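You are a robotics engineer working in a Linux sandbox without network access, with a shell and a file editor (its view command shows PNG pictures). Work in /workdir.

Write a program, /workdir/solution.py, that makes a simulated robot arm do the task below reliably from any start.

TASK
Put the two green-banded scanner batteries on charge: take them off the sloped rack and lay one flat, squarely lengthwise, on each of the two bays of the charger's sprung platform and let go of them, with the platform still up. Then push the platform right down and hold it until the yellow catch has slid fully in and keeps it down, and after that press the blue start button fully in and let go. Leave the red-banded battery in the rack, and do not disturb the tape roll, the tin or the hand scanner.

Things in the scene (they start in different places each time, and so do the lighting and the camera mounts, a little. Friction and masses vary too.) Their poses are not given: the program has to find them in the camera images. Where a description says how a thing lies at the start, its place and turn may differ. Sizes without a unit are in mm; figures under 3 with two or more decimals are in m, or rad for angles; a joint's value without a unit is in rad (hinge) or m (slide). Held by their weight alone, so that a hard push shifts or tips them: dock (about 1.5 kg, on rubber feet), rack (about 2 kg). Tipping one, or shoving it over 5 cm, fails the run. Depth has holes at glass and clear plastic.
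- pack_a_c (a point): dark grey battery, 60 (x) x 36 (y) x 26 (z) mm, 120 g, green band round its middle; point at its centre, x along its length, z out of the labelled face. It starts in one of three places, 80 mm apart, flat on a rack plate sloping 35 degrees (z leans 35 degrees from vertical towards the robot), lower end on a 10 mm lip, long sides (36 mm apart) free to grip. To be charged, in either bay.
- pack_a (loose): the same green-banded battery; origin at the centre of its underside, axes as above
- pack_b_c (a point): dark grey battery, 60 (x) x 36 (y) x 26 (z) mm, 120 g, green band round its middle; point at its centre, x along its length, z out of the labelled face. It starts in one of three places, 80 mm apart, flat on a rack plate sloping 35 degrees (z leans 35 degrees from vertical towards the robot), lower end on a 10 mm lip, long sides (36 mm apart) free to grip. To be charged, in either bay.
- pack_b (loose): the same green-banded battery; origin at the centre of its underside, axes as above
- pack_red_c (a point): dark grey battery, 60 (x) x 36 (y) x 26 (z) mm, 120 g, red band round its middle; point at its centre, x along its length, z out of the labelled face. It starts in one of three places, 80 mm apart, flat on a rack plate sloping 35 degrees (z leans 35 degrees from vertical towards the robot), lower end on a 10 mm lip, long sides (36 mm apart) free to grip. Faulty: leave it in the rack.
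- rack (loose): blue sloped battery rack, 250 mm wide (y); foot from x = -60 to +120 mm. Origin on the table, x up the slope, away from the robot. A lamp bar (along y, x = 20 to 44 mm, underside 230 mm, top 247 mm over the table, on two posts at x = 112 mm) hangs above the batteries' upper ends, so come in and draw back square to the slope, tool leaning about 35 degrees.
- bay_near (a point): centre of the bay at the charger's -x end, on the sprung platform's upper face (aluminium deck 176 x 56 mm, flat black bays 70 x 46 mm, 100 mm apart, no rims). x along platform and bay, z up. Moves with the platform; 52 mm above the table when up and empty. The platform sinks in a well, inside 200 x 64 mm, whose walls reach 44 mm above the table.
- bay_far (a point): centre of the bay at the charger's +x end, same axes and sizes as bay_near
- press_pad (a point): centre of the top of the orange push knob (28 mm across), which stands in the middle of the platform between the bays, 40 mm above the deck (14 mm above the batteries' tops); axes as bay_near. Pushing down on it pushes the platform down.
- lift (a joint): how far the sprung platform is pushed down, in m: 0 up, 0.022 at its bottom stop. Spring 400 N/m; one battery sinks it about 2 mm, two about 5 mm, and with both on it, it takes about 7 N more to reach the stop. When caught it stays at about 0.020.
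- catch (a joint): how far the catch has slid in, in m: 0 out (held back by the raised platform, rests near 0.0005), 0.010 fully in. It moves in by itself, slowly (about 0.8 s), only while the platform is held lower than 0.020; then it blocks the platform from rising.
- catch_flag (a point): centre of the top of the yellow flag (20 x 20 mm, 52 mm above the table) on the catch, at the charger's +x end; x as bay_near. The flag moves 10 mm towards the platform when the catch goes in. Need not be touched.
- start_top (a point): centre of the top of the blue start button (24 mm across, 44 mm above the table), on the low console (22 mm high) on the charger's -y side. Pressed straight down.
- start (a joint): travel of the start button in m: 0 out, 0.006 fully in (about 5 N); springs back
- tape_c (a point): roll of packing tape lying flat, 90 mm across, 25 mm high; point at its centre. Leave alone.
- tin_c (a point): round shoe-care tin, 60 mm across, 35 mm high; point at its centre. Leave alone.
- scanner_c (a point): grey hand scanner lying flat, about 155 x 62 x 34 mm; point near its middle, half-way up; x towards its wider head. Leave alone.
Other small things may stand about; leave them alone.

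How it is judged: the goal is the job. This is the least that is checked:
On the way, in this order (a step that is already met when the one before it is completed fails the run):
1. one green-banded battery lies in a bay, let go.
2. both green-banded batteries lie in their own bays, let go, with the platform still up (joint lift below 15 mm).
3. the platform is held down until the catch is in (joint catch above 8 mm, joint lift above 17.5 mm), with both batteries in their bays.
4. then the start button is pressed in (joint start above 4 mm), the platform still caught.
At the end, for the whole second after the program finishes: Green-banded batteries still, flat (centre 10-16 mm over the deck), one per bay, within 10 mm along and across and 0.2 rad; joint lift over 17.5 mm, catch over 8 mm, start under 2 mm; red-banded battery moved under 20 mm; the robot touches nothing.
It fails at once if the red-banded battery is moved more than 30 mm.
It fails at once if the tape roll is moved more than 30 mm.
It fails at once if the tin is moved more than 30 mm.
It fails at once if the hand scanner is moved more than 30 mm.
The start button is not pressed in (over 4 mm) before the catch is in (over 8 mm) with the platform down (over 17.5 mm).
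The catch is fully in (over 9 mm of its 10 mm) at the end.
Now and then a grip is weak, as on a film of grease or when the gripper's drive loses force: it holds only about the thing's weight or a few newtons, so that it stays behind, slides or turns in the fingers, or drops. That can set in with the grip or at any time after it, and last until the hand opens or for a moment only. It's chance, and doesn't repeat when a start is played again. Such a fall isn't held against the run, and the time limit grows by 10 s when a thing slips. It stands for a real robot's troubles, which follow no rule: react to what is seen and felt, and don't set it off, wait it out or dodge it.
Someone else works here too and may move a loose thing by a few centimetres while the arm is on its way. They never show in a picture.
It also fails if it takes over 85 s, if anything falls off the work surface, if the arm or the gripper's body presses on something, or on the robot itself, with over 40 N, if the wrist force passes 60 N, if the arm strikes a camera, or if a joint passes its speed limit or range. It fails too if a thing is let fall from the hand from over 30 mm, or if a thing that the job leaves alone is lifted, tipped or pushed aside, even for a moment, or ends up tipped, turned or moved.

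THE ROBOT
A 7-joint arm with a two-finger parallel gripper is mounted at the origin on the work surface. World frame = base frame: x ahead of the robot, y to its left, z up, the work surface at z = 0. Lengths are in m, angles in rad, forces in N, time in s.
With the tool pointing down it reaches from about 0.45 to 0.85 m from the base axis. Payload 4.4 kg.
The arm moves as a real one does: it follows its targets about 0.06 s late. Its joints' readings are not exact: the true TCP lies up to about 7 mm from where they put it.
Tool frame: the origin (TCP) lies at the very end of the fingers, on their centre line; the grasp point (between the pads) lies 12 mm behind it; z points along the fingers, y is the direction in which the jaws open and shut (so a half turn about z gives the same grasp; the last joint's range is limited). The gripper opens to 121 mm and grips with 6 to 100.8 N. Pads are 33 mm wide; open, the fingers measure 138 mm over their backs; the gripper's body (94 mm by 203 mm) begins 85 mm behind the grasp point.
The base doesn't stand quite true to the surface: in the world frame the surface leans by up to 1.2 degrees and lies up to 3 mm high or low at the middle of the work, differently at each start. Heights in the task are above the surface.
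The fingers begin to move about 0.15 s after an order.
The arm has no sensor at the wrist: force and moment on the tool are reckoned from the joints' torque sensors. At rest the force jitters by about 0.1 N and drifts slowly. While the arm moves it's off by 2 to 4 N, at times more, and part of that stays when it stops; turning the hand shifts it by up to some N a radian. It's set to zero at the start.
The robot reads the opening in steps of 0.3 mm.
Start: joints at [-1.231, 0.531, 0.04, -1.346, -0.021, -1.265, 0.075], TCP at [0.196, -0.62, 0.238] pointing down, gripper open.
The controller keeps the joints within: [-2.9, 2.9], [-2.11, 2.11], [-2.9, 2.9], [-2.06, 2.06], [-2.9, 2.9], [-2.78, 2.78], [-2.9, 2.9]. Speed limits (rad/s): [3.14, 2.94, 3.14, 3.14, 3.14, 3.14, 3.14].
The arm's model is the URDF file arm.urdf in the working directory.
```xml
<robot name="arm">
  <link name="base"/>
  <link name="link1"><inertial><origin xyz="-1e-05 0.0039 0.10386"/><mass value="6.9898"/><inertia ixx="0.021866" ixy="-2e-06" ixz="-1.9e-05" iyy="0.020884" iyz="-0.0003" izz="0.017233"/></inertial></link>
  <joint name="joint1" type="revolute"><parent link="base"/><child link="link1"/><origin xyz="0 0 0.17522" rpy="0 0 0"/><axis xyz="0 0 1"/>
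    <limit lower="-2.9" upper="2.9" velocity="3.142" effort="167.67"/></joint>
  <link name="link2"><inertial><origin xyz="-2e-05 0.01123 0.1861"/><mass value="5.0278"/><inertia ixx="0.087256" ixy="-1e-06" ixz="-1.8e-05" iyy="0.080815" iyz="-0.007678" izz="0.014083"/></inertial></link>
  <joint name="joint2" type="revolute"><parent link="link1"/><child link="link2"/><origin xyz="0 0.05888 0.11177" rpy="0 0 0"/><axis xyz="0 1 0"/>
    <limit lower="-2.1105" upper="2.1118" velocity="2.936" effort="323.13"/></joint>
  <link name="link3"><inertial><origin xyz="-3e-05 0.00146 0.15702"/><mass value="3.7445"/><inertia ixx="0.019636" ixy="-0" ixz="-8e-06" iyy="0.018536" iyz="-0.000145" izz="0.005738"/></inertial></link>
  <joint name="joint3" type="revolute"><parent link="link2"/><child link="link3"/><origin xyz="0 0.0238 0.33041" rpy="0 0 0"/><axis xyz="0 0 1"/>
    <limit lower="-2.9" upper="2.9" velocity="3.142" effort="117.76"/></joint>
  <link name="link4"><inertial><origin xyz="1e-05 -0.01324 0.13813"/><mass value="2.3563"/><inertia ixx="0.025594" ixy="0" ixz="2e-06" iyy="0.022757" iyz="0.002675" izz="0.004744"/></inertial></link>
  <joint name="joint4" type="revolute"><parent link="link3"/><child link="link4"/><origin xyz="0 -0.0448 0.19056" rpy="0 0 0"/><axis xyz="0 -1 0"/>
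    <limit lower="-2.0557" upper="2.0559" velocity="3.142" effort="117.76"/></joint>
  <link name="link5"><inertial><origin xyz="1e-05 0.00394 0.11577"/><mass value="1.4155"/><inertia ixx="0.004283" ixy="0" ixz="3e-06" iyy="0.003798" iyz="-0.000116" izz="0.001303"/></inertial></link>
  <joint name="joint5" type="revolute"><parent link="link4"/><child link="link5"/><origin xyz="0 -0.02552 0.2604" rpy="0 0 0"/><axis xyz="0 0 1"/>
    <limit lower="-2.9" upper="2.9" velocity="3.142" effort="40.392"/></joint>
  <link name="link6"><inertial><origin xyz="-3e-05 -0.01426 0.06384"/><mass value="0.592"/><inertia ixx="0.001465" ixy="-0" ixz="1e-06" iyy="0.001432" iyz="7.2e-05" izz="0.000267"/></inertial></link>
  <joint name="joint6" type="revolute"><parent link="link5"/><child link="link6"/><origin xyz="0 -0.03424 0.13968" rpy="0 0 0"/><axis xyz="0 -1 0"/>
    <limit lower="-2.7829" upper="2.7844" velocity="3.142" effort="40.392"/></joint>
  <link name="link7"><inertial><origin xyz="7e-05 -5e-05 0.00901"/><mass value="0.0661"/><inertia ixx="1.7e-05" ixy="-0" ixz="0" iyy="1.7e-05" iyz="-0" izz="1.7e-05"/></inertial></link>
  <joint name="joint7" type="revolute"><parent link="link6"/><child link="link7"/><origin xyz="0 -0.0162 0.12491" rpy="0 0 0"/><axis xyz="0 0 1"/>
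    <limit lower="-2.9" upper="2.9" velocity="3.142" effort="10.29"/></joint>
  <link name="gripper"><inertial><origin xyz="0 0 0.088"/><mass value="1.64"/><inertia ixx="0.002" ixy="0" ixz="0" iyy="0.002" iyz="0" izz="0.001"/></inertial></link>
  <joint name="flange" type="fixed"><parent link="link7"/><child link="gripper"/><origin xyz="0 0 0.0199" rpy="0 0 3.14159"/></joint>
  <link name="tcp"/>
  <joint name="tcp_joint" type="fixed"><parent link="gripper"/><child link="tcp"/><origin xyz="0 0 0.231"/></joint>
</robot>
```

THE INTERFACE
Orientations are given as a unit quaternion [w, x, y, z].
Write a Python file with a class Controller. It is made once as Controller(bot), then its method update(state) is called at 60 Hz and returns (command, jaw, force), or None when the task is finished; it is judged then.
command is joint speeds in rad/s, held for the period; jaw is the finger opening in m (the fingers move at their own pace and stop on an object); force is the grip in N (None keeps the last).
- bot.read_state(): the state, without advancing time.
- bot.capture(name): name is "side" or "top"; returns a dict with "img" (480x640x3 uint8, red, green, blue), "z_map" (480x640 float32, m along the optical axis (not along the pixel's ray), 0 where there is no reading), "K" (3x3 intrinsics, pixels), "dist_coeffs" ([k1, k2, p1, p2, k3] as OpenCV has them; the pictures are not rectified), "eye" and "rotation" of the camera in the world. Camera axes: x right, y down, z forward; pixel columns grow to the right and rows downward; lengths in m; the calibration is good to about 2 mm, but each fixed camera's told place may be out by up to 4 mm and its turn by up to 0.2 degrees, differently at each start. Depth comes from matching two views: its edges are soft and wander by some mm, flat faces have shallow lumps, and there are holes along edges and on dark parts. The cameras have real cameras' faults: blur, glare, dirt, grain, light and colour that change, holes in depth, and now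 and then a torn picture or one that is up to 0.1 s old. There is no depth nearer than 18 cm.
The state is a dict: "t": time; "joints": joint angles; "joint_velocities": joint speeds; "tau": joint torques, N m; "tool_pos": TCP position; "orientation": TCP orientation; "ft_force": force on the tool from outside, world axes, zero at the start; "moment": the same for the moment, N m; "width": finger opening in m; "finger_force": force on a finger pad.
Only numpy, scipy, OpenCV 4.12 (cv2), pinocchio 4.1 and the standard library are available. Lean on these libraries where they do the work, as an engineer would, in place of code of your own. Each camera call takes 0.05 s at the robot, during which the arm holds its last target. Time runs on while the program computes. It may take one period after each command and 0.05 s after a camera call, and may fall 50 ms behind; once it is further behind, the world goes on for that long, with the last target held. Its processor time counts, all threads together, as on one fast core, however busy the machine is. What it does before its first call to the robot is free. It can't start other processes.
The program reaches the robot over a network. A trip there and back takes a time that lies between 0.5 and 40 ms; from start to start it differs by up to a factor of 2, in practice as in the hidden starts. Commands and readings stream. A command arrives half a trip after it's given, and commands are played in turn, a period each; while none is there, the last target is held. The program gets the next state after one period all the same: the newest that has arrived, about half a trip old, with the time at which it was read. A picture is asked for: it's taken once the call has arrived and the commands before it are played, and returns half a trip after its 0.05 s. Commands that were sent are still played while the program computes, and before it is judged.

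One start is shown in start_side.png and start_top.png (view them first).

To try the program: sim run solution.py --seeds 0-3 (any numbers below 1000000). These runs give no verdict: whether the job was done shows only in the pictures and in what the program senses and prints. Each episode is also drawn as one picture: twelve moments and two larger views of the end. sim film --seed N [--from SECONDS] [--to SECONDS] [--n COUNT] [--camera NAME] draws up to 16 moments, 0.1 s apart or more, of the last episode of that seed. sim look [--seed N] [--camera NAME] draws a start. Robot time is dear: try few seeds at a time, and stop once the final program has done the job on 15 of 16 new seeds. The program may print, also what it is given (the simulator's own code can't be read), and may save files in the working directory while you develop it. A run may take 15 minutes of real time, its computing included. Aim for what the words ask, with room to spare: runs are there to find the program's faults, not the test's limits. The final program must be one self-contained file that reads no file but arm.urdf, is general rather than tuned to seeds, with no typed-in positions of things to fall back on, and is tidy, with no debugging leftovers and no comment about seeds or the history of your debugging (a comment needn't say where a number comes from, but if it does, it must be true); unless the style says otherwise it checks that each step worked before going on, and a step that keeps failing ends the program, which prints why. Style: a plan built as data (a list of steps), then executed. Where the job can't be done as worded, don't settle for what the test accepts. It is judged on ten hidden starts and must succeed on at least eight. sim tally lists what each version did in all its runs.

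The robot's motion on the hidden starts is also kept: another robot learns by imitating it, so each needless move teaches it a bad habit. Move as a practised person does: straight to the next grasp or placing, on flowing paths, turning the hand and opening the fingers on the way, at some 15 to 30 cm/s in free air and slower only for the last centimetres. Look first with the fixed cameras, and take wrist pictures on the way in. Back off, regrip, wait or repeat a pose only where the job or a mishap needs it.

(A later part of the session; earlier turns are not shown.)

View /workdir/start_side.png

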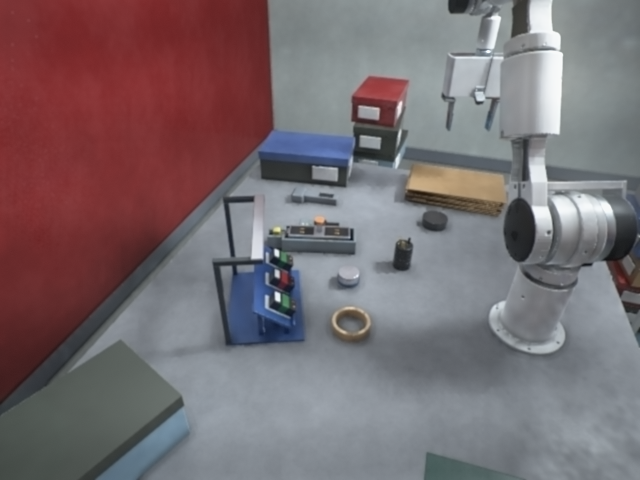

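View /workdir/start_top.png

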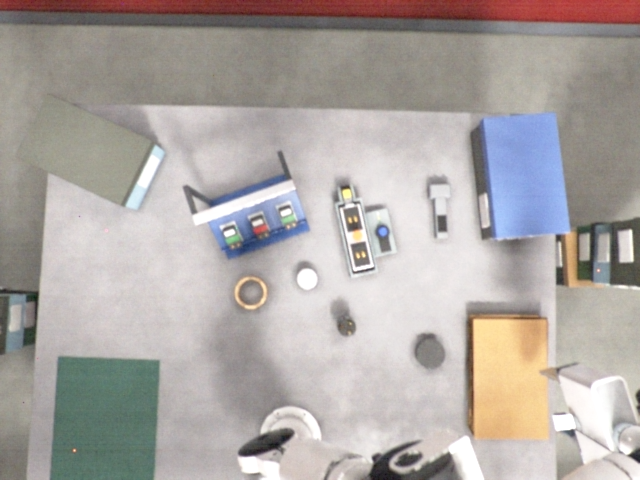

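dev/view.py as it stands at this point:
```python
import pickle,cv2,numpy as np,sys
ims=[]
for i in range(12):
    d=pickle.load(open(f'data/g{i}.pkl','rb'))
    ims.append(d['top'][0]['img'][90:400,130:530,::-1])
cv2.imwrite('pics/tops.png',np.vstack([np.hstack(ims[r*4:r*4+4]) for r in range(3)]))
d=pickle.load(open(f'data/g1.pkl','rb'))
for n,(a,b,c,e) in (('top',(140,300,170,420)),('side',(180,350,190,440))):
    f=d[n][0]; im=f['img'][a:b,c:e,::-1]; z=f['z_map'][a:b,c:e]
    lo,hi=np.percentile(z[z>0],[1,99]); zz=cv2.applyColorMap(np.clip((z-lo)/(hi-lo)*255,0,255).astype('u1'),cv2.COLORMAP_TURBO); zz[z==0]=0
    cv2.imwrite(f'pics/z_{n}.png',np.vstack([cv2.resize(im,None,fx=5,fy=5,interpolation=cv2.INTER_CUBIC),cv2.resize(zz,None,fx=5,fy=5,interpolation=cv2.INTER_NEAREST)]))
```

```bash
cd /workdir; cat > solution.py <<'E'
"""Put the two green-banded batteries on charge, latch the platform, press start.

The job is the list PLAN at the end of this file, executed by Controller. Things are
located in the side camera's idea of the world. At every look the hand is located in
the same picture, which takes out both the camera's and the arm's errors at that place.
"""
import itertools
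from collections import Counter, deque, namedtuple
from dataclasses import dataclass

import cv2
import numpy as np
import pinocchio as pin
from scipy.optimize import least_squares
from scipy.spatial import cKDTree
from scipy.spatial.transform import Rotation

cv2.setNumThreads(1)

DT = 1 / 60
X, Y, Z = np.eye(3)
TOOL_DOWN = np.diag([1.0, -1.0, -1.0])

# Batteries and charger (m). Heights are above the table.
PACK_HALF = np.array([0.030, 0.018, 0.013])
BAND_HALF = 0.010
FAR, NEAR = 1, -1
BAY_X = 0.050
DECK_HEIGHT = 0.052
SAG_PER_PACK = 0.0025
KNOB_HEIGHT = 0.092
PLATFORM_TRAVEL = 0.022
WALL_Y = 0.038
FLAG_X = 0.125
FLAG_HEIGHT = 0.052
CATCH_TRAVEL = 0.010
CATCH_TIME = 0.8
BUTTON_HEIGHT = 0.044
BUTTON_TRAVEL = 0.006

# The hand, in the tool frame (m).
PAD_HALF = 0.0165
FINGER_THICKNESS = 0.009
BODY_HALF = np.array([0.0285, 0.101])
BODY_BACK, BODY_FRONT = -0.227, -0.097
BODY_CORNER = 0.012
BODY_TAPER = 0.018
WRIST_TO_TCP = 0.376
SHOULDER = np.array([0.0, 0.0, 0.287])
NEAREST_WRIST = 0.495

# Motion (m, m/s, N).
FREE_SPEED = 0.28
NEAR_SPEED = 0.13
FINE_SPEED = 0.06
STANDOFF = 0.055
TIP_CLEARANCE = 0.005
GRIP_FORCE = 50.0
BUMP_FORCE = 15.0
MAX_TRIES = 5


class Setback(Exception):
    """A step did not work. The plan goes on from the step named `resume` (default: the same)."""

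    def __init__(self, why, resume=None):
        super().__init__(why)
        self.resume = resume


# ---------------------------------------------------------------------- geometry

def unit(v):
    return v / np.linalg.norm(v)


def pose(rotation, position):
    return pin.SE3(np.array(rotation, float), np.array(position, float))


def shifted(frame, offset):
    return pose(frame.rotation, frame.translation + offset)


def local(frame, points):
    return (points - frame.translation) @ frame.rotation


def world(frame, point):
    return frame.translation + frame.rotation @ point


def axes(x_hint, z):
    y = unit(np.cross(z, x_hint))
    return np.column_stack([np.cross(y, z), y, z])


def angle_between(a, b):
    return np.linalg.norm(pin.log3(a.T @ b))


def box_distance(points, low, high):
    """Signed distance from points to a box that is square to their frame."""
    d = np.maximum(np.asarray(low) - points, points - np.asarray(high))
    return np.linalg.norm(np.maximum(d, 0), axis=-1) + np.minimum(d.max(axis=-1), 0)


def hand_distance(points, opening, tip=0.0):
    """Distance from points (tool frame) to the body, its bracket and the fingers."""
    folded = np.column_stack([points[:, 0], np.abs(points[:, 1]), points[:, 2]])
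    body = box_distance(folded, (-BODY_HALF[0], -1, BODY_BACK), (*BODY_HALF, BODY_FRONT))
    bracket = box_distance(folded, (-0.066, -1, -0.135), (0, 0.015, -0.090))
    finger = box_distance(folded, (-PAD_HALF, opening / 2, BODY_FRONT),
                          (PAD_HALF, opening / 2 + FINGER_THICKNESS, tip))
    return np.minimum(np.minimum(body, bracket), finger)


# ---------------------------------------------------------------------- cameras

class Camera:
    """A fixed camera: its pixels' rays, and the table as it sees it."""

    def __init__(self, shot):
        self.K, self.distortion = shot["K"], shot["dist_coeffs"]
        self.eye = np.array(shot["eye"], float)
        self.rotation = Rotation.from_quat(shot["rotation"], scalar_first=True).as_matrix()
        rows, cols = shot["z_map"].shape
        flat, down = cv2.initUndistortRectifyMap(np.eye(3), None, None, self.K, (cols, rows),
                                                 cv2.CV_32FC1)
        coarse = np.dstack(np.meshgrid(np.arange(1.5, cols, 4), np.arange(1.5, rows, 4)))
        ideal = cv2.undistortPoints(coarse.reshape(-1, 1, 2), self.K, self.distortion)
        ideal = cv2.resize(ideal.reshape(coarse.shape).astype(np.float32), (cols, rows))
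        self.rays = cv2.transform(ideal, self.rotation)
        self.fit_table(shot["z_map"])

    def fit_table(self, depth):
        points = (self.eye + self.rays[::3, ::3] * depth[::3, ::3, None]).reshape(-1, 3)
        points = points[in_work_area(points) & (np.abs(points[:, 2]) < 0.025)]
        if len(points) < 500:
            raise Setback("the table is not seen")
        design = np.column_stack([points[:, :2], np.ones(len(points))])
        keep = np.ones(len(points), bool)
        for band in (0.010, 0.006, 0.004, 0.004):
            plane = np.linalg.lstsq(design[keep], points[keep, 2], rcond=None)[0]
            keep = np.abs(points[:, 2] - design @ plane) < band
        self.up = unit(np.array([-plane[0], -plane[1], 1.0]))
        self.eye_height = self.up @ (self.eye - plane[2] * Z)

    def height(self, points):
        return (points - self.eye) @ self.up + self.eye_height

    def at_height(self, ray, height):
        return self.eye + ray * (height - self.eye_height) / (ray @ self.up)

    def window(self, centre, radius):
        """Slices of the picture that hold a ball."""
        seen = (centre - self.eye) @ self.rotation
        (u, v), = cv2.projectPoints(seen[None], np.zeros(3), np.zeros(3), self.K,
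                                    self.distortion)[0][0]
        r = 1.1 * radius * self.K[0, 0] / seen[2]
        return np.s_[max(int(v - r), 0):max(int(v + r) + 2, 1),
                     max(int(u - r), 0):max(int(u + r) + 2, 1)]


def in_work_area(points):
    return (np.abs(points[..., 0] - 0.6) < 0.3) & (np.abs(points[..., 1]) < 0.46)


Blob = namedtuple("Blob", "size point ray")


class View:
    """One picture, with a point and a white-balanced colour for every pixel."""

    def __init__(self, camera, shot):
        self.camera = camera
        raw = shot["z_map"]
        self.depth = np.where(raw > 0, raw, cv2.medianBlur(raw, 3))
        self.points = camera.rays * self.depth[..., None] + camera.eye.astype(np.float32)
        self.height = camera.height(self.points[0, 0]) + cv2.transform(
            self.points - self.points[0, 0], camera.up[None])
        self.valid = in_work_area(self.points) & (self.depth > 0)
        table = (self.valid & (np.abs(self.height) < 0.004))[::5, ::5]
        grey = np.median(shot["img"][::5, ::5][table], axis=0) + 1.0
        image = cv2.GaussianBlur(shot["img"], (3, 3), 0.7).astype(np.float32)
        image = cv2.transform(image, np.diag(grey.mean() / grey))
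        hue, saturation, value = cv2.split(cv2.cvtColor(image, cv2.COLOR_RGB2HSV))
        self.hue, self.chroma = hue, saturation * value / (value + 15)

    def tint(self, hues, window=np.s_[:, :]):
        hue = self.hue[window]
        return self.chroma[window] * ((hue > hues[0]) & (hue < hues[1]))

    def blobs(self, hues, heights):
        """Coloured patches of about a button's size, largest first."""
        tint = self.tint(hues)
        mask = (tint > 0.12) & self.valid & (self.height > heights[0]) & (self.height < heights[1])
        count, labels, stats, _ = cv2.connectedComponentsWithStats(mask.astype(np.uint8))
        found = []
        for label in range(1, count):
            u, v, width, rows, size = stats[label]
            if size < 10 or max(width, rows) > 30:
                continue
            box = np.s_[max(v - 2, 0):v + rows + 2, max(u - 2, 0):u + width + 2]
            core = labels[box] == label
            near = cv2.dilate(core.astype(np.uint8), np.ones((3, 3), np.uint8)) > 0
            peak = np.percentile(tint[box][core], 85)
            weight = np.clip(tint[box][near] / peak - 0.4, 0, 0.4)
            found.append(Blob(weight.sum() / 0.4 * peak, np.median(self.points[box][core], axis=0),
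                              np.average(self.camera.rays[box][near], axis=0, weights=weight)))
        return sorted(found, key=lambda blob: -blob.size)

    def points_near(self, centre, radius):
        window = self.camera.window(centre, radius)
        return self.points[window][self.depth[window] > 0]

    def on_depth_edge(self, step):
        return cv2.morphologyEx(self.depth, cv2.MORPH_GRADIENT, np.ones((3, 3), np.uint8)) > step


ORANGE, YELLOW, GREEN, BLUE = (6, 42), (38, 72), (85, 175), (205, 245)


# ---------------------------------------------------------------------- charger

@dataclass
class Dock:
    frame: pin.SE3   # on the table below the knob, x towards the flag
    flag_x: float


def knob_and_flag(view):
    knobs = view.blobs(ORANGE, (0.055, 0.105))[:5]
    flags = view.blobs(YELLOW, (0.030, 0.065))[:5]
    pairs = [(knob, flag) for knob in knobs for flag in flags
             if abs(np.linalg.norm((flag.point - knob.point)[:2]) - FLAG_X + 0.004) < 0.018]
    return max(pairs, key=lambda pair: pair[0].size * pair[1].size, default=None)


def dock_from_above(view):
    pair = knob_and_flag(view)
    if pair is None:
        return None
    camera = view.camera
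    knob = camera.at_height(pair[0].ray, KNOB_HEIGHT)
    flag = camera.at_height(pair[1].ray, FLAG_HEIGHT)
    return pose(axes(flag - knob, camera.up), knob - KNOB_HEIGHT * camera.up)


def dock_from_side(view):
    """The long wall gives the charger's middle plane, knob and flag their places in it."""
    pair = knob_and_flag(view)
    if pair is None:
        return None
    camera, (knob, flag) = view.camera, pair
    frame = pose(axes(flag.point - knob.point, camera.up),
                 knob.point - camera.height(knob.point) * camera.up)
    points = view.points_near(frame.translation, 0.13)
    for band in (0.014, 0.006, 0.004):
        x, y, z = local(frame, points).T
        wall = (np.abs(x) < 0.09) & (np.abs(y - WALL_Y) < band) & (z > 0.012) & (z < 0.034)
        if wall.sum() < 80:
            return None
        slope, offset = np.polyfit(x[wall], y[wall], 1)
        frame = frame * pose(pin.exp3(np.arctan(slope) * Z), (offset - WALL_Y) * Y)
    eye = local(frame, camera.eye)
    knob_x, flag_x = (eye[0] - eye[1] * (ray[0] / ray[1])
                      for ray in (knob.ray @ frame.rotation, flag.ray @ frame.rotation))
    return Dock(frame * pose(np.eye(3), knob_x * X), flag_x - knob_x)


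def flag_position(view, frame):
    """How far along the charger the flag stands, or None if it is not seen."""
    eye = local(frame, view.camera.eye)
    for blob in view.blobs(YELLOW, (0.030, 0.065)):
        if np.linalg.norm(local(frame, blob.point)[:2] - (FLAG_X, 0)) < 0.025:
            ray = blob.ray @ frame.rotation
            return eye[0] - eye[1] * ray[0] / ray[1]
    return None


def find_button(view, frame):
    """The top of the start button in the charger's frame."""
    for blob in view.blobs(BLUE, (0.030, 0.055)):
        point = local(frame, view.camera.at_height(blob.ray, BUTTON_HEIGHT))
        if abs(point[0]) < 0.07 and -0.12 < point[1] < -0.045:
            return np.array([point[0], point[1], BUTTON_HEIGHT])
    return None


# ---------------------------------------------------------------------- hand

def locate_hand(view, tool, guess):
    """How far the hand's body is seen from where the joints put it, or None."""
    points = local(shifted(tool, guess), view.points_near(world(tool, -0.17 * Z), 0.15))
    x, y, z = np.abs(points[:, 0]), np.abs(points[:, 1]), points[:, 2]
    points = points[(x < 0.048) & (y > 0.045) & (y < 0.12) & (z > -0.245) & (z < -0.118)]
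    if len(points) < 200:
        return None
    points = points[::len(points) // 500 + 1]

    def misfit(offset):
        p = points - offset
        half = BODY_HALF - BODY_TAPER * (p[:, 2:] - BODY_BACK) - BODY_CORNER
        outline = box_distance(p[:, :2], -half, half) - BODY_CORNER
        return np.r_[np.maximum(outline, BODY_BACK - p[:, 2]), 0.1 * offset]

    fit = least_squares(misfit, np.zeros(3), loss="soft_l1", f_scale=0.002, x_scale=0.01,
                        xtol=1e-2, ftol=1e-4)
    offset = guess + tool.rotation @ fit.x
    if np.median(np.abs(fit.fun)) > 0.003 or np.linalg.norm(offset) > 0.022:
        return None
    return offset


# ---------------------------------------------------------------------- batteries

class PackMatcher:
    """Fits a banded box to the depth and greenness of the pixels around a point."""

    def __init__(self, views, centre):
        self.patches = []
        self.random = np.random.default_rng(0)
        for view in views:
            window = view.camera.window(centre, 0.048)
            rays, depth = view.camera.rays[window].reshape(-1, 3), view.depth[window].ravel()
            green = view.tint(GREEN, window).ravel()
            to_centre = centre - view.camera.eye
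            off_centre = np.linalg.norm(np.cross(rays, to_centre), axis=1)
            keep = (depth > 0) & (off_centre < 0.048 * np.linalg.norm(rays, axis=1))
            if keep.sum() > 20:
                level = max(0.7 * np.sort(green[keep])[-15], 0.15)
                self.patches.append((view.camera.eye, np.ascontiguousarray(rays[keep].T),
                                     depth[keep], np.minimum(green[keep] / level, 1)))

    def scores(self, centres, rotations):
        """For each pose: how well it explains the pixels, and how many it should be seen in."""
        score, area = np.zeros(len(centres)), np.zeros(len(centres))
        half = PACK_HALF.astype(np.float32)[:, None, None]
        into_pack = rotations.transpose(2, 0, 1).astype(np.float32)
        for eye, rays, depth, green in self.patches:
            origin = np.einsum("jni,ni->jn", into_pack, (eye - centres).astype(np.float32))[..., None]
            direction = into_pack @ rays + 1e-9
            middle, reach = -origin / direction, half / np.abs(direction)
            enter, leave = (middle - reach).max(axis=0), (middle + reach).min(axis=0)
            cover = np.clip(0.5 + (leave - enter) / 0.008, 0, 1)
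            gap = depth - enter
            seen = cover * np.clip(2 + gap / 0.006, 0, 1)
            along = np.abs(origin[0] + enter * direction[0])
            band = np.clip(0.5 + (BAND_HALF - along) / 0.003, 0, 1)
            shape = 1 / (1 + (gap / 0.004) ** 2) - 0.7 * np.clip((gap - 0.004) / 0.010, 0, 1)
            score += (cover * shape + seen * band * (3 * green - 1.5)).sum(axis=1)
            area += seen.sum(axis=1)
        return score, area

    def refine(self, start, spread, rounds=9):
        """Cross-entropy search over shifts and turns in the battery's own axes."""
        mean, spread = np.zeros(6), np.array(spread, float)
        for _ in range(rounds):
            steps = self.random.normal(size=(20, 6)) * spread
            trials = mean + np.vstack([steps, -steps])
            turns = start.rotation @ Rotation.from_rotvec(trials[:, 3:]).as_matrix()
            score, _ = self.scores(start.translation + trials[:, :3] @ start.rotation.T, turns)
            best = trials[np.argsort(-score)[:8]]
            mean, spread = best.mean(axis=0), 0.5 * spread + 0.5 * best.std(axis=0)
        found = start * pose(pin.exp3(mean[3:]), mean[:3])
        score, area = self.scores(found.translation[None], found.rotation[None])
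        return Match(found, score[0], score[0] / max(area[0], 1))

    def search(self, band_centre, normals):
        """Try every face up and every heading, then refine the most promising."""
        starts = []
        for normal, face, heading in itertools.product(normals, range(3), np.arange(12) * np.pi / 12):
            rotation = np.roll(axes(X, normal) @ pin.exp3(heading * Z), face + 1, axis=1)
            depth = 0.0 if face == 0 else PACK_HALF[face] - 0.003
            starts.append(pose(rotation, band_centre - depth * normal))
        score, _ = self.scores(np.array([s.translation for s in starts]),
                               np.array([s.rotation for s in starts]))
        by_face = score.reshape(-1, 12)
        order = np.argsort(-by_face.max(axis=1))[:3]
        rough = [self.refine(starts[12 * k + by_face[k].argmax()], [0.005] * 3 + [0.15] * 3, 5)
                 for k in order]
        return self.refine(max(rough, key=lambda match: match.score).frame, [0.002] * 3 + [0.07] * 3)


Match = namedtuple("Match", "frame score quality")


def surface_normal(view, centre):
    points = view.points_near(centre, 0.02)
    points = points[np.linalg.norm(points - centre, axis=1) < 0.019]
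    if len(points) < 20:
        return view.camera.up
    normal = np.linalg.svd(points - points.mean(axis=0), full_matrices=False)[2][2]
    return normal * np.sign(normal[2])


def tidy_axes(frame):
    """A battery looks the same after half turns: choose z upwards and x away from the robot."""
    x, _, z = frame.rotation.T
    return pose(axes(x if x[0] >= 0 else -x, z if z[2] >= 0 else -z), frame.translation)


def find_packs(views, expected):
    """Poses of the green-banded batteries in sight; `expected` poses only speed the search."""
    green = np.vstack([view.points[view.valid & (view.tint(GREEN) > 0.2)
                                   & (view.height > 0.008) & (view.height < 0.14)]
                       for view in views])
    found = []
    for _ in range(4):
        if len(green) < 20 or len(found) == 2:
            break
        crowd = cKDTree(green).query_ball_point(green, 0.02, return_length=True)
        if crowd.max() < 20:
            break
        members = np.linalg.norm(green - green[crowd.argmax()], axis=1) < 0.03
        centre = green[members].mean(axis=0)
        matcher, match = PackMatcher(views, centre - 0.007 * Z), None
        for frame in expected:
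            if np.linalg.norm(frame.translation - centre) < 0.03:
                match = matcher.refine(frame, [0.003] * 3 + [0.04, 0.04, 0.06])
        if match is None or match.quality < 0.75:
            match = matcher.search(centre, [surface_normal(views[0], centre), views[0].camera.up])
        if match.quality > 0.55 and match.score > 90:
            found.append(tidy_axes(match.frame))
            members |= box_distance(local(match.frame, green), -PACK_HALF, PACK_HALF) < 0.008
        green = green[~members]
    return found


# ---------------------------------------------------------------------- arm

class Arm:
    """Plays queued straight moves through a smoothing filter, which rounds their corners."""

    LIMITS = np.array([2.85, 2.06, 2.85, 2.02, 2.85, 2.73, 2.85])
    POSTURE = 2e-5 * np.array([0, 0, 1.0, 0, 0.5, 0, 0])
    JOINT_SPEED = 1.3
    SMOOTHING = np.hanning(24)[1:-1] / np.hanning(24).sum()

    def __init__(self):
        self.model = pin.buildModelFromUrdf("arm.urdf")
        self.data = self.model.createData()
        self.tcp = self.model.getFrameId("tcp")
        self.target = self.last = None
        self.queue, self.recent = deque(), deque(maxlen=len(self.SMOOTHING))

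    def hold(self, joints):
        """Forget all queued motion and stand at `joints`."""
        self.last = joints.copy()
        self.queue.clear()
        self.recent.extend([self.last] * self.recent.maxlen)

    def brake(self):
        self.queue.clear()
        self.last = self.recent[-1]

    def command(self):
        self.recent.append(self.queue.popleft() if self.queue else self.recent[-1])
        previous, self.target = self.target, self.SMOOTHING @ np.array(self.recent)
        return (self.target - previous) / DT

    def ticks_left(self):
        moving = np.abs(np.array(self.recent) - self.last).max(axis=1) > 1e-9
        return len(self.queue) + (len(moving) if self.queue else int(moving.sum()))

    def forward(self, joints):
        pin.forwardKinematics(self.model, self.data, joints)
        return pin.updateFramePlacement(self.model, self.data, self.tcp).copy()

    def inverse(self, goal, joints):
        """Joints for a tool pose, upper arm and forearm rolled least; and the error left."""
        weight = np.array([1, 1, 1, 0.3, 0.3, 0.3])
        q = joints.copy()
        for _ in range(40):
            now = self.forward(q)
            error = weight * np.r_[goal.translation - now.translation,
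                                   pin.log3(goal.rotation @ now.rotation.T)]
            jacobian = weight[:, None] * pin.computeFrameJacobian(
                self.model, self.data, q, self.tcp, pin.LOCAL_WORLD_ALIGNED)
            hessian = jacobian.T @ jacobian + np.diag(self.POSTURE + 2e-5 + 0.05 * error @ error)
            gradient = jacobian.T @ error - self.POSTURE * q
            step = np.linalg.solve(hessian, gradient)
            blocked = np.abs(q + step) > self.LIMITS
            if blocked.any():
                free = ~blocked
                step = np.clip(q + step, -self.LIMITS, self.LIMITS) - q
                rest = gradient - hessian[:, blocked] @ step[blocked]
                step[free] = np.linalg.solve(hessian[np.ix_(free, free)], rest[free])
            size = np.abs(step).max()
            q = np.clip(q + step * min(1, 0.25 / max(size, 1e-9)), -self.LIMITS, self.LIMITS)
            if size < 3e-4:
                break
        return q, np.linalg.norm(error)

    def line(self, goal, speed):
        start = self.forward(self.last)
        travel = goal.translation - start.translation
        turn = pin.log3(goal.rotation @ start.rotation.T)
        pieces = int(max(np.linalg.norm(travel) / 0.03, np.linalg.norm(turn) / 0.2)) + 1
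        for k in range(1, pieces + 1):
            share = k / pieces
            joints, _ = self.inverse(pose(pin.exp3(share * turn) @ start.rotation,
                                          start.translation + share * travel), self.last)
            duration = max(np.linalg.norm(travel) / pieces / speed,
                           np.abs(joints - self.last).max() / self.JOINT_SPEED)
            self.queue.extend(np.linspace(self.last, joints, max(round(duration / DT), 1) + 1)[1:])
            self.last = joints


def plan_swing(start, goal, obstacles, opening, carrying):
    """Waypoints of the straightest arc through free air that is in reach and clear of things."""
    shares = np.linspace(0, 1, 13)
    travel = goal.translation - start.translation
    turn = pin.log3(goal.rotation @ start.rotation.T)
    outward = unit((start.translation + travel / 2) * (1, 1, 0))
    bulge = 4 * shares * (1 - shares)

    def clearance(frame):
        points = local(frame, obstacles)
        points = points[(np.abs(points[:, 0]) < 0.1) & (np.abs(points[:, 1]) < 0.14)
                        & (points[:, 2] < 0.05)]
        distance = hand_distance(points, opening)
        if carrying:
            distance = np.minimum(distance, box_distance(points, (-0.035, -0.02, -0.03),
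                                                         (0.035, 0.02, 0.014)))
        return distance.min(initial=1.0)

    def reach(frame):
        return np.linalg.norm(world(frame, -WRIST_TO_TCP * Z) - SHOULDER)

    ends = np.interp(shares, (0, 0.25, 0.75, 1), (clearance(start) - 0.003, 0.025, 0.025,
                                                  clearance(goal) - 0.003))
    wanted = np.minimum(ends, 0.025)
    nearest = min(NEAREST_WRIST, reach(start), reach(goal)) - 0.005
    scale = min(np.linalg.norm(travel) / 0.25, 1.0)
    options = sorted(itertools.product((0.025, 0.05, 0.09), (0, 0.025, -0.025, 0.05, -0.05, 0.09, -0.08, 0.14),
                                       (1.0, 1.6, 0.6)),
                     key=lambda o: o[0] + abs(o[1]) + 0.02 * (o[2] != 1))
    best, least = None, np.inf
    for rise, bow, timing in options:
        path = [pose(pin.exp3(s ** timing * turn) @ start.rotation,
                     start.translation + s * travel + b * scale * (rise * Z + bow * outward))
                for s, b in zip(shares, bulge)]
        fault = max(nearest - min(reach(frame) for frame in path), 0) * 0.7
        for frame, gap in zip(path[1:-1], wanted[1:-1]):
            if fault >= least:
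                break
            fault = max(fault, gap - clearance(frame))
        if fault < least:
            best, least = path[1:], fault
        if least <= 0:
            break
    return best


# ---------------------------------------------------------------------- grasps

@dataclass
class Grasp:
    tool: pin.SE3          # in the battery's frame
    normal: np.ndarray     # the way out, in the battery's frame
    width: float
    opening: float
    spot: pin.SE3 = None   # tool pose that lays the battery on the table, if it needs a new grip

    def at(self, pack, back=0.0):
        return shifted(pack * self.tool, back * pack.rotation @ self.normal)


def grasp_options(pack, up):
    """Yields (cost, grasp, roll); `roll` is None where the grasp serves to lay it in a bay."""
    upward = up @ pack.rotation
    face = 2 if abs(upward[2]) > 0.68 else int(np.abs(upward).argmax())
    normal = np.eye(3)[face] * np.sign(upward[face])
    jaw_axes = {2: (1, 0), 1: (0,), 0: (1,)}[face]
    leans = (0, 5, 10, 15, 20, 30, -10, -20, -30) if face == 2 else (35, -35, 45, -45, 25, -25)
    for jaw, sign, lean in itertools.product(jaw_axes, (1, -1), np.radians(leans)):
        y = sign * np.eye(3)[jaw]
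        z = pin.exp3(-lean * y) @ -normal
        x = np.cross(y, z)
        heading = abs(np.arctan2(np.cross(pack.translation, pack.rotation @ x)[2],
                                 pack.translation[:2] @ (pack.rotation @ x)[:2]))
        if heading > 2.2:
            continue
        height = max(TIP_CLEARANCE + PAD_HALF * abs(np.sin(lean)) - PACK_HALF[face], -0.012)
        direct = face == 2 and jaw == 1
        roll = None if direct else (0.0 if face == 2 else -np.sign(lean) * np.pi / 2)
        slides = (0, 0.008, -0.008) if direct else (0,)
        for slide, gap in itertools.product(slides, (0.015, 0.009, 0.005)):
            tool = pose(np.column_stack([x, y, z]), height * normal + slide * X)
            width = 2 * PACK_HALF[jaw]
            cost = ((abs(lean) if face == 2 else abs(abs(lean) - 0.6)) + 0.1 * heading
                    + 40 * abs(slide) + 40 * (0.015 - gap) + (0 if direct else 2))
            yield cost, Grasp(tool, normal, width, width + 2 * gap), roll


def lowest_point(frame, half, up):
    return frame.translation @ up - np.abs(up @ frame.rotation) @ half


# ---------------------------------------------------------------------- the job

class Controller:
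    def __init__(self, bot):
        self.arm = Arm()
        self.bot = bot
        self.state = None
        self.jaw = None
        self.cameras = {}
        self.hand_offset = np.zeros(3)   # the hand as seen minus the hand as the joints have it
        self.dock = self.button = self.up = None
        self.ground = None               # the top camera's points, remembered behind the arm
        self.packs = []                  # poses of the batteries that are not in the hand
        self.held = None                 # the grasp on the battery in the hand
        self.job = self.execute(PLAN)

    def update(self, state):
        self.state = state
        if self.arm.target is None:
            self.arm.target = np.array(state["joints"])
            self.arm.hold(self.arm.target)
            self.jaw = state["width"]
        if next(self.job, "over") == "over":
            return None
        return self.arm.command(), self.jaw, GRIP_FORCE

    def execute(self, plan):
        names = [step.name for step in plan]
        failures, index = Counter(), 0
        while index < len(plan):
            step = plan[index]
            try:
                yield from step.action(self, *step.arguments)
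                index += 1
            except Setback as setback:
                print(f"{self.state['t']:.1f} s, {step.name}: {setback}")
                failures[step.name] += 1
                yield from self.arrive()
                if failures[step.name] >= MAX_TRIES:
                    print(f"Giving up: '{step.name}' failed {MAX_TRIES} times.")
                    return
                index = names.index(setback.resume or step.name)
        print(f"Batteries on charge after {self.state['t']:.1f} s.")

    # ------------------------------------------------------------------ moving

    def tool(self):
        """Where the hand is now."""
        return shifted(self.arm.forward(self.state["joints"]), self.hand_offset)

    def path_end(self):
        return shifted(self.arm.forward(self.arm.last), self.hand_offset)

    def line(self, goal, speed):
        self.arm.line(shifted(goal, -self.hand_offset), speed)

    def swing(self, goal, carrying=False):
        """Queue a free-air move that slows down into `goal`."""
        path = plan_swing(self.path_end(), goal, self.obstacles(0.05), self.jaw_gap(), carrying)
        for frame in path[:-1]:
            self.line(frame, FREE_SPEED)
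            yield
        last = self.path_end()
        remaining = np.linalg.norm(goal.translation - last.translation)
        if remaining > 0.03:
            self.line(pin.SE3.Interpolate(goal, last, 0.02 / remaining), FREE_SPEED)
        self.line(goal, NEAR_SPEED)

    def jaw_gap(self):
        return self.held.width if self.held else self.jaw

    def arrive(self, until=None, early=0.0):
        """Let the queued motion play; returns True if `until` came true first."""
        while self.arm.ticks_left() * DT > early:
            if until and until():
                return True
            yield
        return False

    def wait(self, seconds, until=None):
        for _ in range(round(seconds / DT)):
            if until and until():
                return True
            yield
        return False

    def stop_dead(self):
        self.arm.hold(self.arm.target)

    def bump_guard(self):
        start = np.array(self.state["ft_force"])
        return lambda: np.linalg.norm(self.state["ft_force"] - start) > BUMP_FORCE

    def pack_lost(self):
        return self.state["width"] < self.held.width - 0.006

    def reachable(self, frames):
        """How contorted the arm is at the worst of these poses; None if one is out of reach."""
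        strain = 0.0
        for frame in frames:
            heading = np.arctan2(frame.translation[1], frame.translation[0])
            joints, error = self.arm.inverse(shifted(frame, -self.hand_offset),
                                             np.array([heading, 0.5, 0, -1.8, 0, -0.7, 0]))
            if error > 0.001:
                return None
            strain = max(strain, np.hypot(joints[2], joints[4]))
        return strain

    # ------------------------------------------------------------------ looking

    def view(self, name):
        shot = self.bot.capture(name)
        if name not in self.cameras:
            self.cameras[name] = Camera(shot)
        return View(self.cameras[name], shot)

    def look(self, from_above=False):
        """Take pictures at a standstill and locate the hand and the charger in them."""
        views = [self.view("top")] if from_above else []
        if not from_above:
            yield from self.wait(0.08)
        for _ in range(3):
            side = self.view("side")
            self.state = self.bot.read_state()
            offset = locate_hand(side, self.arm.forward(self.state["joints"]), self.hand_offset)
            if offset is not None:
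                self.hand_offset = offset
                break
            yield
        dock = dock_from_side(side)
        if dock is not None:
            self.dock = dock
        if from_above:
            self.remember_ground(views[0])
        return views + [side]

    def remember_ground(self, top):
        usable = top.valid & ~top.on_depth_edge(0.04)
        if self.ground is None:
            self.ground = np.where((usable & (top.height < 0.27))[..., None], top.points, np.nan)
            return
        arm = (top.height > 0.135) & (top.depth > 0)
        tool = self.tool()
        window = top.camera.window(tool.translation, 0.12)
        arm[window] |= box_distance(local(tool, top.points[window]), (-0.025, -0.07, -0.2),
                                    (0.025, 0.07, 0.005)) < 0
        fresh = top.valid & (cv2.dilate(arm.astype(np.uint8), np.ones((7, 7), np.uint8)) == 0)
        self.ground[fresh] = np.where(usable[fresh, None], top.points[fresh], np.nan)

    def obstacles(self, lowest, stride=2):
        points = self.ground[::stride, ::stride].reshape(-1, 3)
        points = points[np.isfinite(points[:, 0])]
        return points[self.cameras["top"].height(points) > lowest]

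    def forget_pack(self, pack):
        self.packs = [other for other in self.packs if other is not pack]
        patch = self.ground[self.cameras["top"].window(pack.translation, 0.05)]
        patch[box_distance(local(pack, patch), -PACK_HALF, PACK_HALF) < 0.007] = np.nan

    def update_packs(self, views):
        """Take over what is seen; returns the batteries that were not, whose old poses stay."""
        seen = find_packs(views, self.packs)
        unseen = list(self.packs)
        while unseen and len(unseen) + len(seen) > 2 or any(
                distance(old, new) < 0.03 for old in unseen for new in seen):
            nearest = min(unseen, key=lambda old: min(distance(old, new) for new in seen))
            unseen = [old for old in unseen if old is not nearest]
        self.packs = seen + unseen
        return unseen

    # ------------------------------------------------------------------ bays

    def bay_pose(self, bay, outward=0.0):
        """A battery resting in a bay."""
        load = 1 + (self.pack_in(-bay) is not None)
        height = DECK_HEIGHT - load * SAG_PER_PACK + PACK_HALF[2]
        return self.dock.frame * pose(np.eye(3), (bay * (BAY_X + outward), 0, height))

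    def pack_in(self, bay):
        """The battery that lies flat and square in a bay, if any."""
        for pack in self.packs:
            x, y, z = local(self.dock.frame, pack.translation)
            relative = np.abs(self.dock.frame.rotation.T @ pack.rotation)
            if (abs(x - bay * BAY_X) < 0.007 and abs(y) < 0.007 and 0.030 < z < 0.072
                    and relative[1, 0] < 0.14 and relative[2, 2] > 0.975):
                return pack
        return None

    def tool_at_bay(self, bay, in_hand, outward=0.0):
        """The tool pose that lays a battery in a bay; `in_hand` is the tool in the battery's frame."""
        half_turn = np.eye(3) if in_hand.rotation[0, 0] > 0 else np.diag([-1.0, -1.0, 1.0])
        return self.bay_pose(bay, outward) * pose(half_turn, np.zeros(3)) * in_hand

    def pack_for(self, bay):
        """The battery to fetch: one that is not yet seated, whichever is nearest the bay."""
        seated = self.pack_in(-bay)
        loose = [pack for pack in self.packs if pack is not seated]
        return min(loose, key=lambda pack: distance(pack, self.bay_pose(bay)))

    # ------------------------------------------------------------------ grasp planning

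    def choose_grasp(self, pack, bay):
        """The squarest grasp that is clear of other things and leaves the arm at ease."""
        points = self.obstacles(0.007, stride=1)
        points = points[np.linalg.norm(points - pack.translation, axis=1) < 0.28]
        points = local(pack, points)
        points = points[box_distance(points, -PACK_HALF, PACK_HALF) > 0.005]
        points = points[(np.linalg.norm(points, axis=1) < 0.07) | (np.arange(len(points)) % 5 == 0)]
        best, least, solved = None, np.inf, {}
        for cost, grasp, roll in sorted(grasp_options(pack, self.up), key=lambda option: option[0]):
            if cost >= least:
                break
            key = grasp.tool.rotation.tobytes()
            if key not in solved:
                if roll is None:
                    grasp.spot, release = None, self.tool_at_bay(bay, grasp.tool)
                else:
                    release = self.free_spot(pack, grasp, roll)
                frames = [grasp.at(pack, STANDOFF), grasp.at(pack), release]
                solved[key] = release, None if release is None else self.reachable(frames)
            release, strain = solved[key]
            if strain is None:
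                continue
            cost += max(strain - 0.55, 0)
            if cost >= least:
                continue
            gaps = hand_distance(local(grasp.tool, points), grasp.opening, tip=-0.004)
            cost += 0.15 * np.clip(1 - gaps / 0.004, 0, 2).sum()
            if cost < least:
                grasp.spot = None if roll is None else release
                best, least = grasp, cost
        if least > 8:
            raise Setback("no clear grasp on the battery")
        return best

    def free_spot(self, pack, grasp, roll):
        """Tool pose that puts an awkward battery down on free table, broad face underneath."""
        tool = pack * grasp.tool
        jaw = tool.rotation[:, 1]
        level = axes(np.cross(jaw, -self.up), -self.up)
        lean = np.arcsin(np.clip(grasp.tool.rotation[:, 0] @ grasp.normal, -1, 1))
        rotation = level @ pin.exp3((lean if roll == 0 else -np.sign(lean) * 0.65) * Y)
        grid = np.mgrid[-0.2:0.201:0.02, -0.2:0.201:0.02].reshape(2, -1).T
        spots = pack.translation[:2] + grid[np.argsort(np.linalg.norm(grid, axis=1))]
        spots = spots[(np.abs(np.linalg.norm(spots, axis=1) - 0.62) < 0.11) & (spots[:, 0] > 0.4)]
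        things = self.obstacles(0.012)
        things = things[box_distance(local(pack, things), -PACK_HALF, PACK_HALF) > 0.008]
        spots = spots[cKDTree(things[:, :2]).query(spots)[0] > 0.07]
        for spot in spots[:30]:
            frame = pose(rotation, (*spot, 0))
            bottom = min(lowest_point(frame * grasp.tool.inverse(), PACK_HALF, self.up),
                         lowest_point(frame, (PAD_HALF, grasp.opening / 2, 0), self.up) - 0.002)
            floor = self.dock.frame.translation @ self.up
            frame = shifted(frame, (floor + 0.003 - bottom) * self.up)
            if hand_distance(local(frame, things), grasp.opening).min() > 0.02:
                return frame
        return None

    # ------------------------------------------------------------------ steps

    def survey(self):
        """Find the charger, its button and both batteries before moving."""
        yield
        self.cameras.clear()
        top_shot, side = self.bot.capture("top"), self.view("side")
        camera = self.cameras["top"] = Camera(top_shot)
        self.dock, from_above = dock_from_side(side), dock_from_above(View(camera, top_shot))
        if self.dock is None or from_above is None:
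            raise Setback("the charger is not seen")
        mismatch = self.dock.frame.translation - from_above.translation
        if np.linalg.norm(mismatch) > 0.022:
            raise Setback("the cameras disagree about the charger")
        camera.eye += mismatch
        top = View(camera, top_shot)
        self.up = side.camera.up
        self.button = find_button(top, shifted(from_above, mismatch))
        self.ground = None
        self.remember_ground(top)
        self.packs = find_packs([top, side], [])
        if self.button is None or len(self.packs) < 2:
            raise Setback("the start button or a green-banded battery is not seen")

    def find_again(self):
        """After a mishap: look from here, and from out of the way if a battery stays hidden."""
        yield from self.arrive()
        yield from self.wait(0.3)
        self.update_packs((yield from self.look(from_above=True)))
        if len(self.packs) < 2:
            self.line(shifted(self.path_end(), 0.04 * Z), NEAR_SPEED)
            aside = self.dock.frame * pose(TOOL_DOWN, (0, -0.2, 0.22))
            yield from self.swing(aside)
            yield from self.arrive()
            self.update_packs((yield from self.look(from_above=True)))
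        if len(self.packs) < 2:
            raise Setback("a battery is nowhere to be seen")

    def take(self, bay):
        """Pick up a battery for this bay and draw it back square to what it lay on."""
        if len(self.packs) < 2:
            yield from self.find_again()
        while self.pack_in(bay) is None and self.held is None:
            pack, grasp = yield from self.approach(bay)
            if pack is None:
                return
            yield from self.grip(pack, grasp)
            if grasp.spot is not None:
                yield from self.lay_on_table()

    def approach(self, bay):
        """Go to just short of the battery and look again, since it may have been moved."""
        pack = self.pack_for(bay)
        grasp = self.choose_grasp(pack, bay)
        self.jaw = grasp.opening
        yield from self.swing(grasp.at(pack, STANDOFF))
        yield from self.arrive()
        other_was_seated = self.pack_in(-bay) is not None
        unseen = self.update_packs((yield from self.look(from_above=True)))
        if any(old is pack for old in unseen):
            self.forget_pack(pack)
            raise Setback("the battery is not where it was")
        if other_was_seated and self.pack_in(-bay) is None:
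            raise Setback("the other battery does not lie square in its bay", TAKE[-bay])
        if self.pack_in(bay) is not None:
            return None, None
        now = min(self.packs, key=lambda new: distance(new, pack))
        if distance(now, pack) > 0.005 or angle_between(now.rotation, pack.rotation) > 0.15:
            grasp = self.choose_grasp(now, bay)
            self.jaw = grasp.opening
        if (distance(grasp.at(now, STANDOFF), self.path_end()) > 0.07
                or angle_between(grasp.at(now).rotation, self.path_end().rotation) > 0.6):
            raise Setback("the battery has been moved")
        return now, grasp

    def grip(self, pack, grasp):
        bumped = self.bump_guard()
        self.line(grasp.at(pack, STANDOFF - 0.015), NEAR_SPEED)
        self.line(grasp.at(pack, 0.015), NEAR_SPEED)
        self.line(grasp.at(pack), FINE_SPEED)
        if (yield from self.arrive(bumped, early=0.25)):
            self.stop_dead()
            self.line(grasp.at(pack, STANDOFF), NEAR_SPEED)
            raise Setback("the hand met something on the way in")
        for _ in range(2):
            self.jaw = 0.0
            firm = yield from self.wait(0.8, lambda: self.state["finger_force"] > 0.7 * GRIP_FORCE)
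            if firm:
                break
            print(f"{self.state['t']:.1f} s: the grip is weak, gripping again")
            self.jaw = grasp.width + 0.010
            yield from self.wait(0.35)
        if not firm or abs(self.state["width"] - grasp.width) > 0.004:
            yield from self.let_go(grasp.opening)
            self.line(grasp.at(pack, STANDOFF), NEAR_SPEED)
            raise Setback("the fingers did not close well on the battery")
        self.held = grasp
        self.forget_pack(pack)
        self.line(grasp.at(pack, STANDOFF), NEAR_SPEED)

    def let_go(self, opening):
        self.jaw = opening
        clear = min(opening - 0.003, self.state["width"] + 0.004)
        yield from self.wait(0.6, lambda: self.state["width"] > clear)

    def carry(self, goal, resume=None):
        """Swing the held battery to `goal`; if it slips out, stop and start over."""
        lift_ends = self.state["t"] + len(self.arm.queue) * DT
        lifted = self.path_end()
        yield from self.swing(goal, carrying=True)
        if (yield from self.arrive(self.pack_lost)):
            self.arm.brake()
            if self.state["t"] < lift_ends:
                self.line(lifted, NEAR_SPEED)
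            self.dropped(resume)

    def dropped(self, resume):
        self.jaw, self.held = self.held.opening, None
        raise Setback("the battery slipped out of the fingers", resume)

    def lay_on_table(self):
        """Put an awkwardly lying battery down flat, to be picked up afresh."""
        grasp = self.held
        above = shifted(grasp.spot, STANDOFF * self.up)
        yield from self.carry(above)
        yield from self.look()
        pushed = self.bump_guard()
        self.line(shifted(grasp.spot, 0.012 * self.up), NEAR_SPEED)
        self.line(grasp.spot, FINE_SPEED / 3)
        if (yield from self.arrive(pushed)):
            self.stop_dead()
        yield from self.let_go(grasp.width + 0.02)
        self.held = None
        self.line(above, NEAR_SPEED)
        raise Setback("the battery lay awkwardly and was put down for a new grip")

    def lay(self, bay):
        """Carry the battery over its bay, look, set it down and let go."""
        if self.held is None:
            return
        in_hand = self.held.tool
        yield from self.carry(shifted(self.tool_at_bay(bay, in_hand, 0.006), 0.052 * self.up), TAKE[bay])
        side, = yield from self.look()
        if self.pack_lost():
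            self.dropped(TAKE[bay])
        in_hand = self.check_in_hand(side, in_hand)
        goal = self.tool_at_bay(bay, in_hand, 0.001)
        resting = self.state["ft_force"][2]
        self.line(shifted(self.tool_at_bay(bay, in_hand, 0.006), 0.040 * self.up), NEAR_SPEED)
        self.line(shifted(self.tool_at_bay(bay, in_hand, 0.002), 0.012 * self.up), NEAR_SPEED)
        self.line(goal, FINE_SPEED)
        stopped = yield from self.arrive(
            lambda: self.pack_lost() or self.state["ft_force"][2] - resting > 8, early=0.12)
        if stopped:
            self.stop_dead()
            if self.pack_lost():
                self.line(shifted(goal, 0.06 * self.up), NEAR_SPEED)
                self.dropped(TAKE[bay])
        yield from self.let_go(self.held.opening)
        self.held = None
        self.packs.append(tidy_axes(goal * in_hand.inverse()))
        self.line(shifted(goal, 0.05 * self.up), 1.4 * NEAR_SPEED)

    def check_in_hand(self, side, in_hand):
        """The grip as it is seen, if the battery has plainly slid or turned in the fingers."""
        expected = self.tool() * in_hand.inverse()
        matcher = PackMatcher([side], expected.translation)
        as_gripped = matcher.refine(expected, [0.001, 0.001, 0.001, 0, 0.02, 0], 3)
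        free = matcher.refine(expected, [0.007, 0.001, 0.005, 0, 0.25, 0])
        if free.score > 1.15 * as_gripped.score + 8:
            print(f"{self.state['t']:.1f} s: the battery has shifted in the fingers")
            return free.frame.inverse() * self.tool()
        return in_hand

    def over(self, point, height):
        """The tool pose with the fingertips `height` above a point in the charger's frame."""
        return self.dock.frame * pose(TOOL_DOWN, point + height * Z)

    def push_home(self, point, travel, firm):
        """Push with closed fingers until a hard stop; returns how far below `point` it came."""
        resting = np.array(self.state["ft_force"])
        self.line(self.over(point, 0.004), NEAR_SPEED)
        self.line(self.over(point, 0.005 - travel), 0.03)
        self.line(self.over(point, -travel - 0.007), 0.009)
        home = yield from self.arrive(lambda: self.state["ft_force"][2] - resting[2] > firm)
        self.stop_dead()
        depth = point[2] - local(self.dock.frame, self.tool().translation)[2]
        if not home or abs(depth - travel) > 0.005:
            self.line(self.over(point, 0.03), NEAR_SPEED)
            raise Setback(f"no firm stop at the right depth (pushed {1000 * depth:.0f} mm)")
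        return depth

    def latch(self):
        """Check the batteries, hold the platform down until the catch is in, and feel that it stays."""
        knob = KNOB_HEIGHT * Z
        yield from self.arrive(early=0.45)
        self.jaw = 0.0
        yield from self.swing(self.over(knob, 0.025))
        yield from self.arrive()
        for _ in range(2):
            views = yield from self.look()
            unseen = self.update_packs(views)
            wrong = [bay for bay in (FAR, NEAR) if self.pack_in(bay) is None]
            if not unseen and not wrong:
                break
        else:
            for pack in unseen:
                self.forget_pack(pack)
            raise Setback("a battery does not lie square in its bay", TAKE[FAR])
        flag_out = self.dock.flag_x
        sag = 2 * SAG_PER_PACK
        yield from self.push_home(knob - sag * Z, PLATFORM_TRAVEL - sag, firm=14)
        yield from self.wait(CATCH_TIME)
        for _ in range(8):
            flag = flag_position(self.view("side"), self.dock.frame)
            caught = flag is not None and min(flag - flag_out, flag - FLAG_X) < -0.75 * CATCH_TRAVEL
            yield from self.wait(0.15)
            if caught:
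                break
        self.line(shifted(self.path_end(), 0.008 * self.up), FINE_SPEED)
        self.line(self.over(knob, 0.005), NEAR_SPEED)
        clear = knob[2] - PLATFORM_TRAVEL + 0.008
        yield from self.arrive(lambda: local(self.dock.frame, self.tool().translation)[2] > clear)
        if not caught or self.state["finger_force"] > 0.8:
            raise Setback("the catch does not hold the platform")

    def press_start(self):
        self.line(self.over(self.button, 0.045), FREE_SPEED * 0.7)
        self.line(self.over(self.button, 0.020), NEAR_SPEED)
        yield from self.arrive(early=0.4)
        yield from self.push_home(self.button, BUTTON_TRAVEL, firm=12)
        yield from self.wait(0.15)

    def withdraw(self):
        self.line(self.over(self.button, 0.010), NEAR_SPEED)
        self.line(self.over(self.button, 0.090), FREE_SPEED * 0.7)
        yield from self.arrive()
        side, = yield from self.look()
        self.update_packs([side])
        if self.dock.flag_x > FLAG_X - 0.5 * CATCH_TRAVEL:
            raise Setback("the catch is out", "latch the platform")
        if self.pack_in(FAR) is None or self.pack_in(NEAR) is None:
            raise Setback("a battery has left its bay")


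def distance(a, b):
    return np.linalg.norm(a.translation - b.translation)


Step = namedtuple("Step", "name action arguments", defaults=[()])
TAKE = {FAR: "take a battery for the far bay", NEAR: "take a battery for the near bay"}
PLAN = [
    Step("survey the table", Controller.survey),
    Step(TAKE[FAR], Controller.take, (FAR,)),
    Step("lay it in the far bay", Controller.lay, (FAR,)),
    Step(TAKE[NEAR], Controller.take, (NEAR,)),
    Step("lay it in the near bay", Controller.lay, (NEAR,)),
    Step("latch the platform", Controller.latch),
    Step("press start", Controller.press_start),
    Step("withdraw and check", Controller.withdraw),
]
E
python3 - <<'E'
import re
s=open('/workdir/solution.py').read()
s=s.replace('''        flat, down = cv2.initUndistortRectifyMap(np.eye(3), None, None, self.K, (cols, rows),
                                                 cv2.CV_32FC1)
''','')
open('/workdir/solution.py','w').write(s)
E
cat > dev/t1.py <<'E'
import sys,time,pickle;sys.path.insert(0,'.')
from solution import *
import solution as S
np.set_printoptions(precision=1,suppress=True,linewidth=220)
class Bot:
    def __init__(s,d,k): s.d=d;s.k=k
    def capture(s,n): return s.d[n][s.k]
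def desc(p):
    R=p.rotation;return f"{p.translation*1e3} yaw {np.degrees(np.arctan2(-R[0,1],R[1,1])):.1f} tilt {np.degrees(np.arcsin(R[2,0])):.1f} roll {np.degrees(np.arcsin(R[2,1])):.1f}"
def survey(i,k=0):
    d=pickle.load(open(f'data/g{i}.pkl','rb'));c=Controller(Bot(d,k));c.state=d['st'];c.arm.target=d['st']['joints'];c.arm.hold(c.arm.target);c.jaw=.066
    t=time.process_time()
    try:
        for _ in c.survey():pass
    except Setback as e: print(i,k,'FAIL',e);return None
    c.T=time.process_time()-t;c.d=d
    return c
if __name__=='__main__':
  o=S.PackMatcher.search;Q=[]
  def w(*a):
    m=o(*a);Q.append((round(m.score),round(m.quality,2)));return m
  S.PackMatcher.search=w
  M=[]
  for i in range(14):
    for k in(0,2):
        Q.clear();c=survey(i,k)
        if not c: print(Q);continue
        mm=(c.cameras['top'].eye-c.d['top'][0]['eye'])*1e3;M.append(mm)
        a,b=sorted(c.packs,key=lambda p:p.translation[1])
        print(i,f'{c.T:.2f}','skew',mm,'btn',c.button[:2]*1e3,f'flag {c.dock.flag_x*1e3:.1f}',desc(a),'|',local(a,b.translation)*1e3,np.degrees(pin.log3(a.rotation.T@b.rotation)),[(a,float(b)) for a,b in Q])
  print(np.mean(M,0),np.std(M,0))
E
OMP_NUM_THREADS=1 OPENBLAS_NUM_THREADS=1 python3 dev/t1.py
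```

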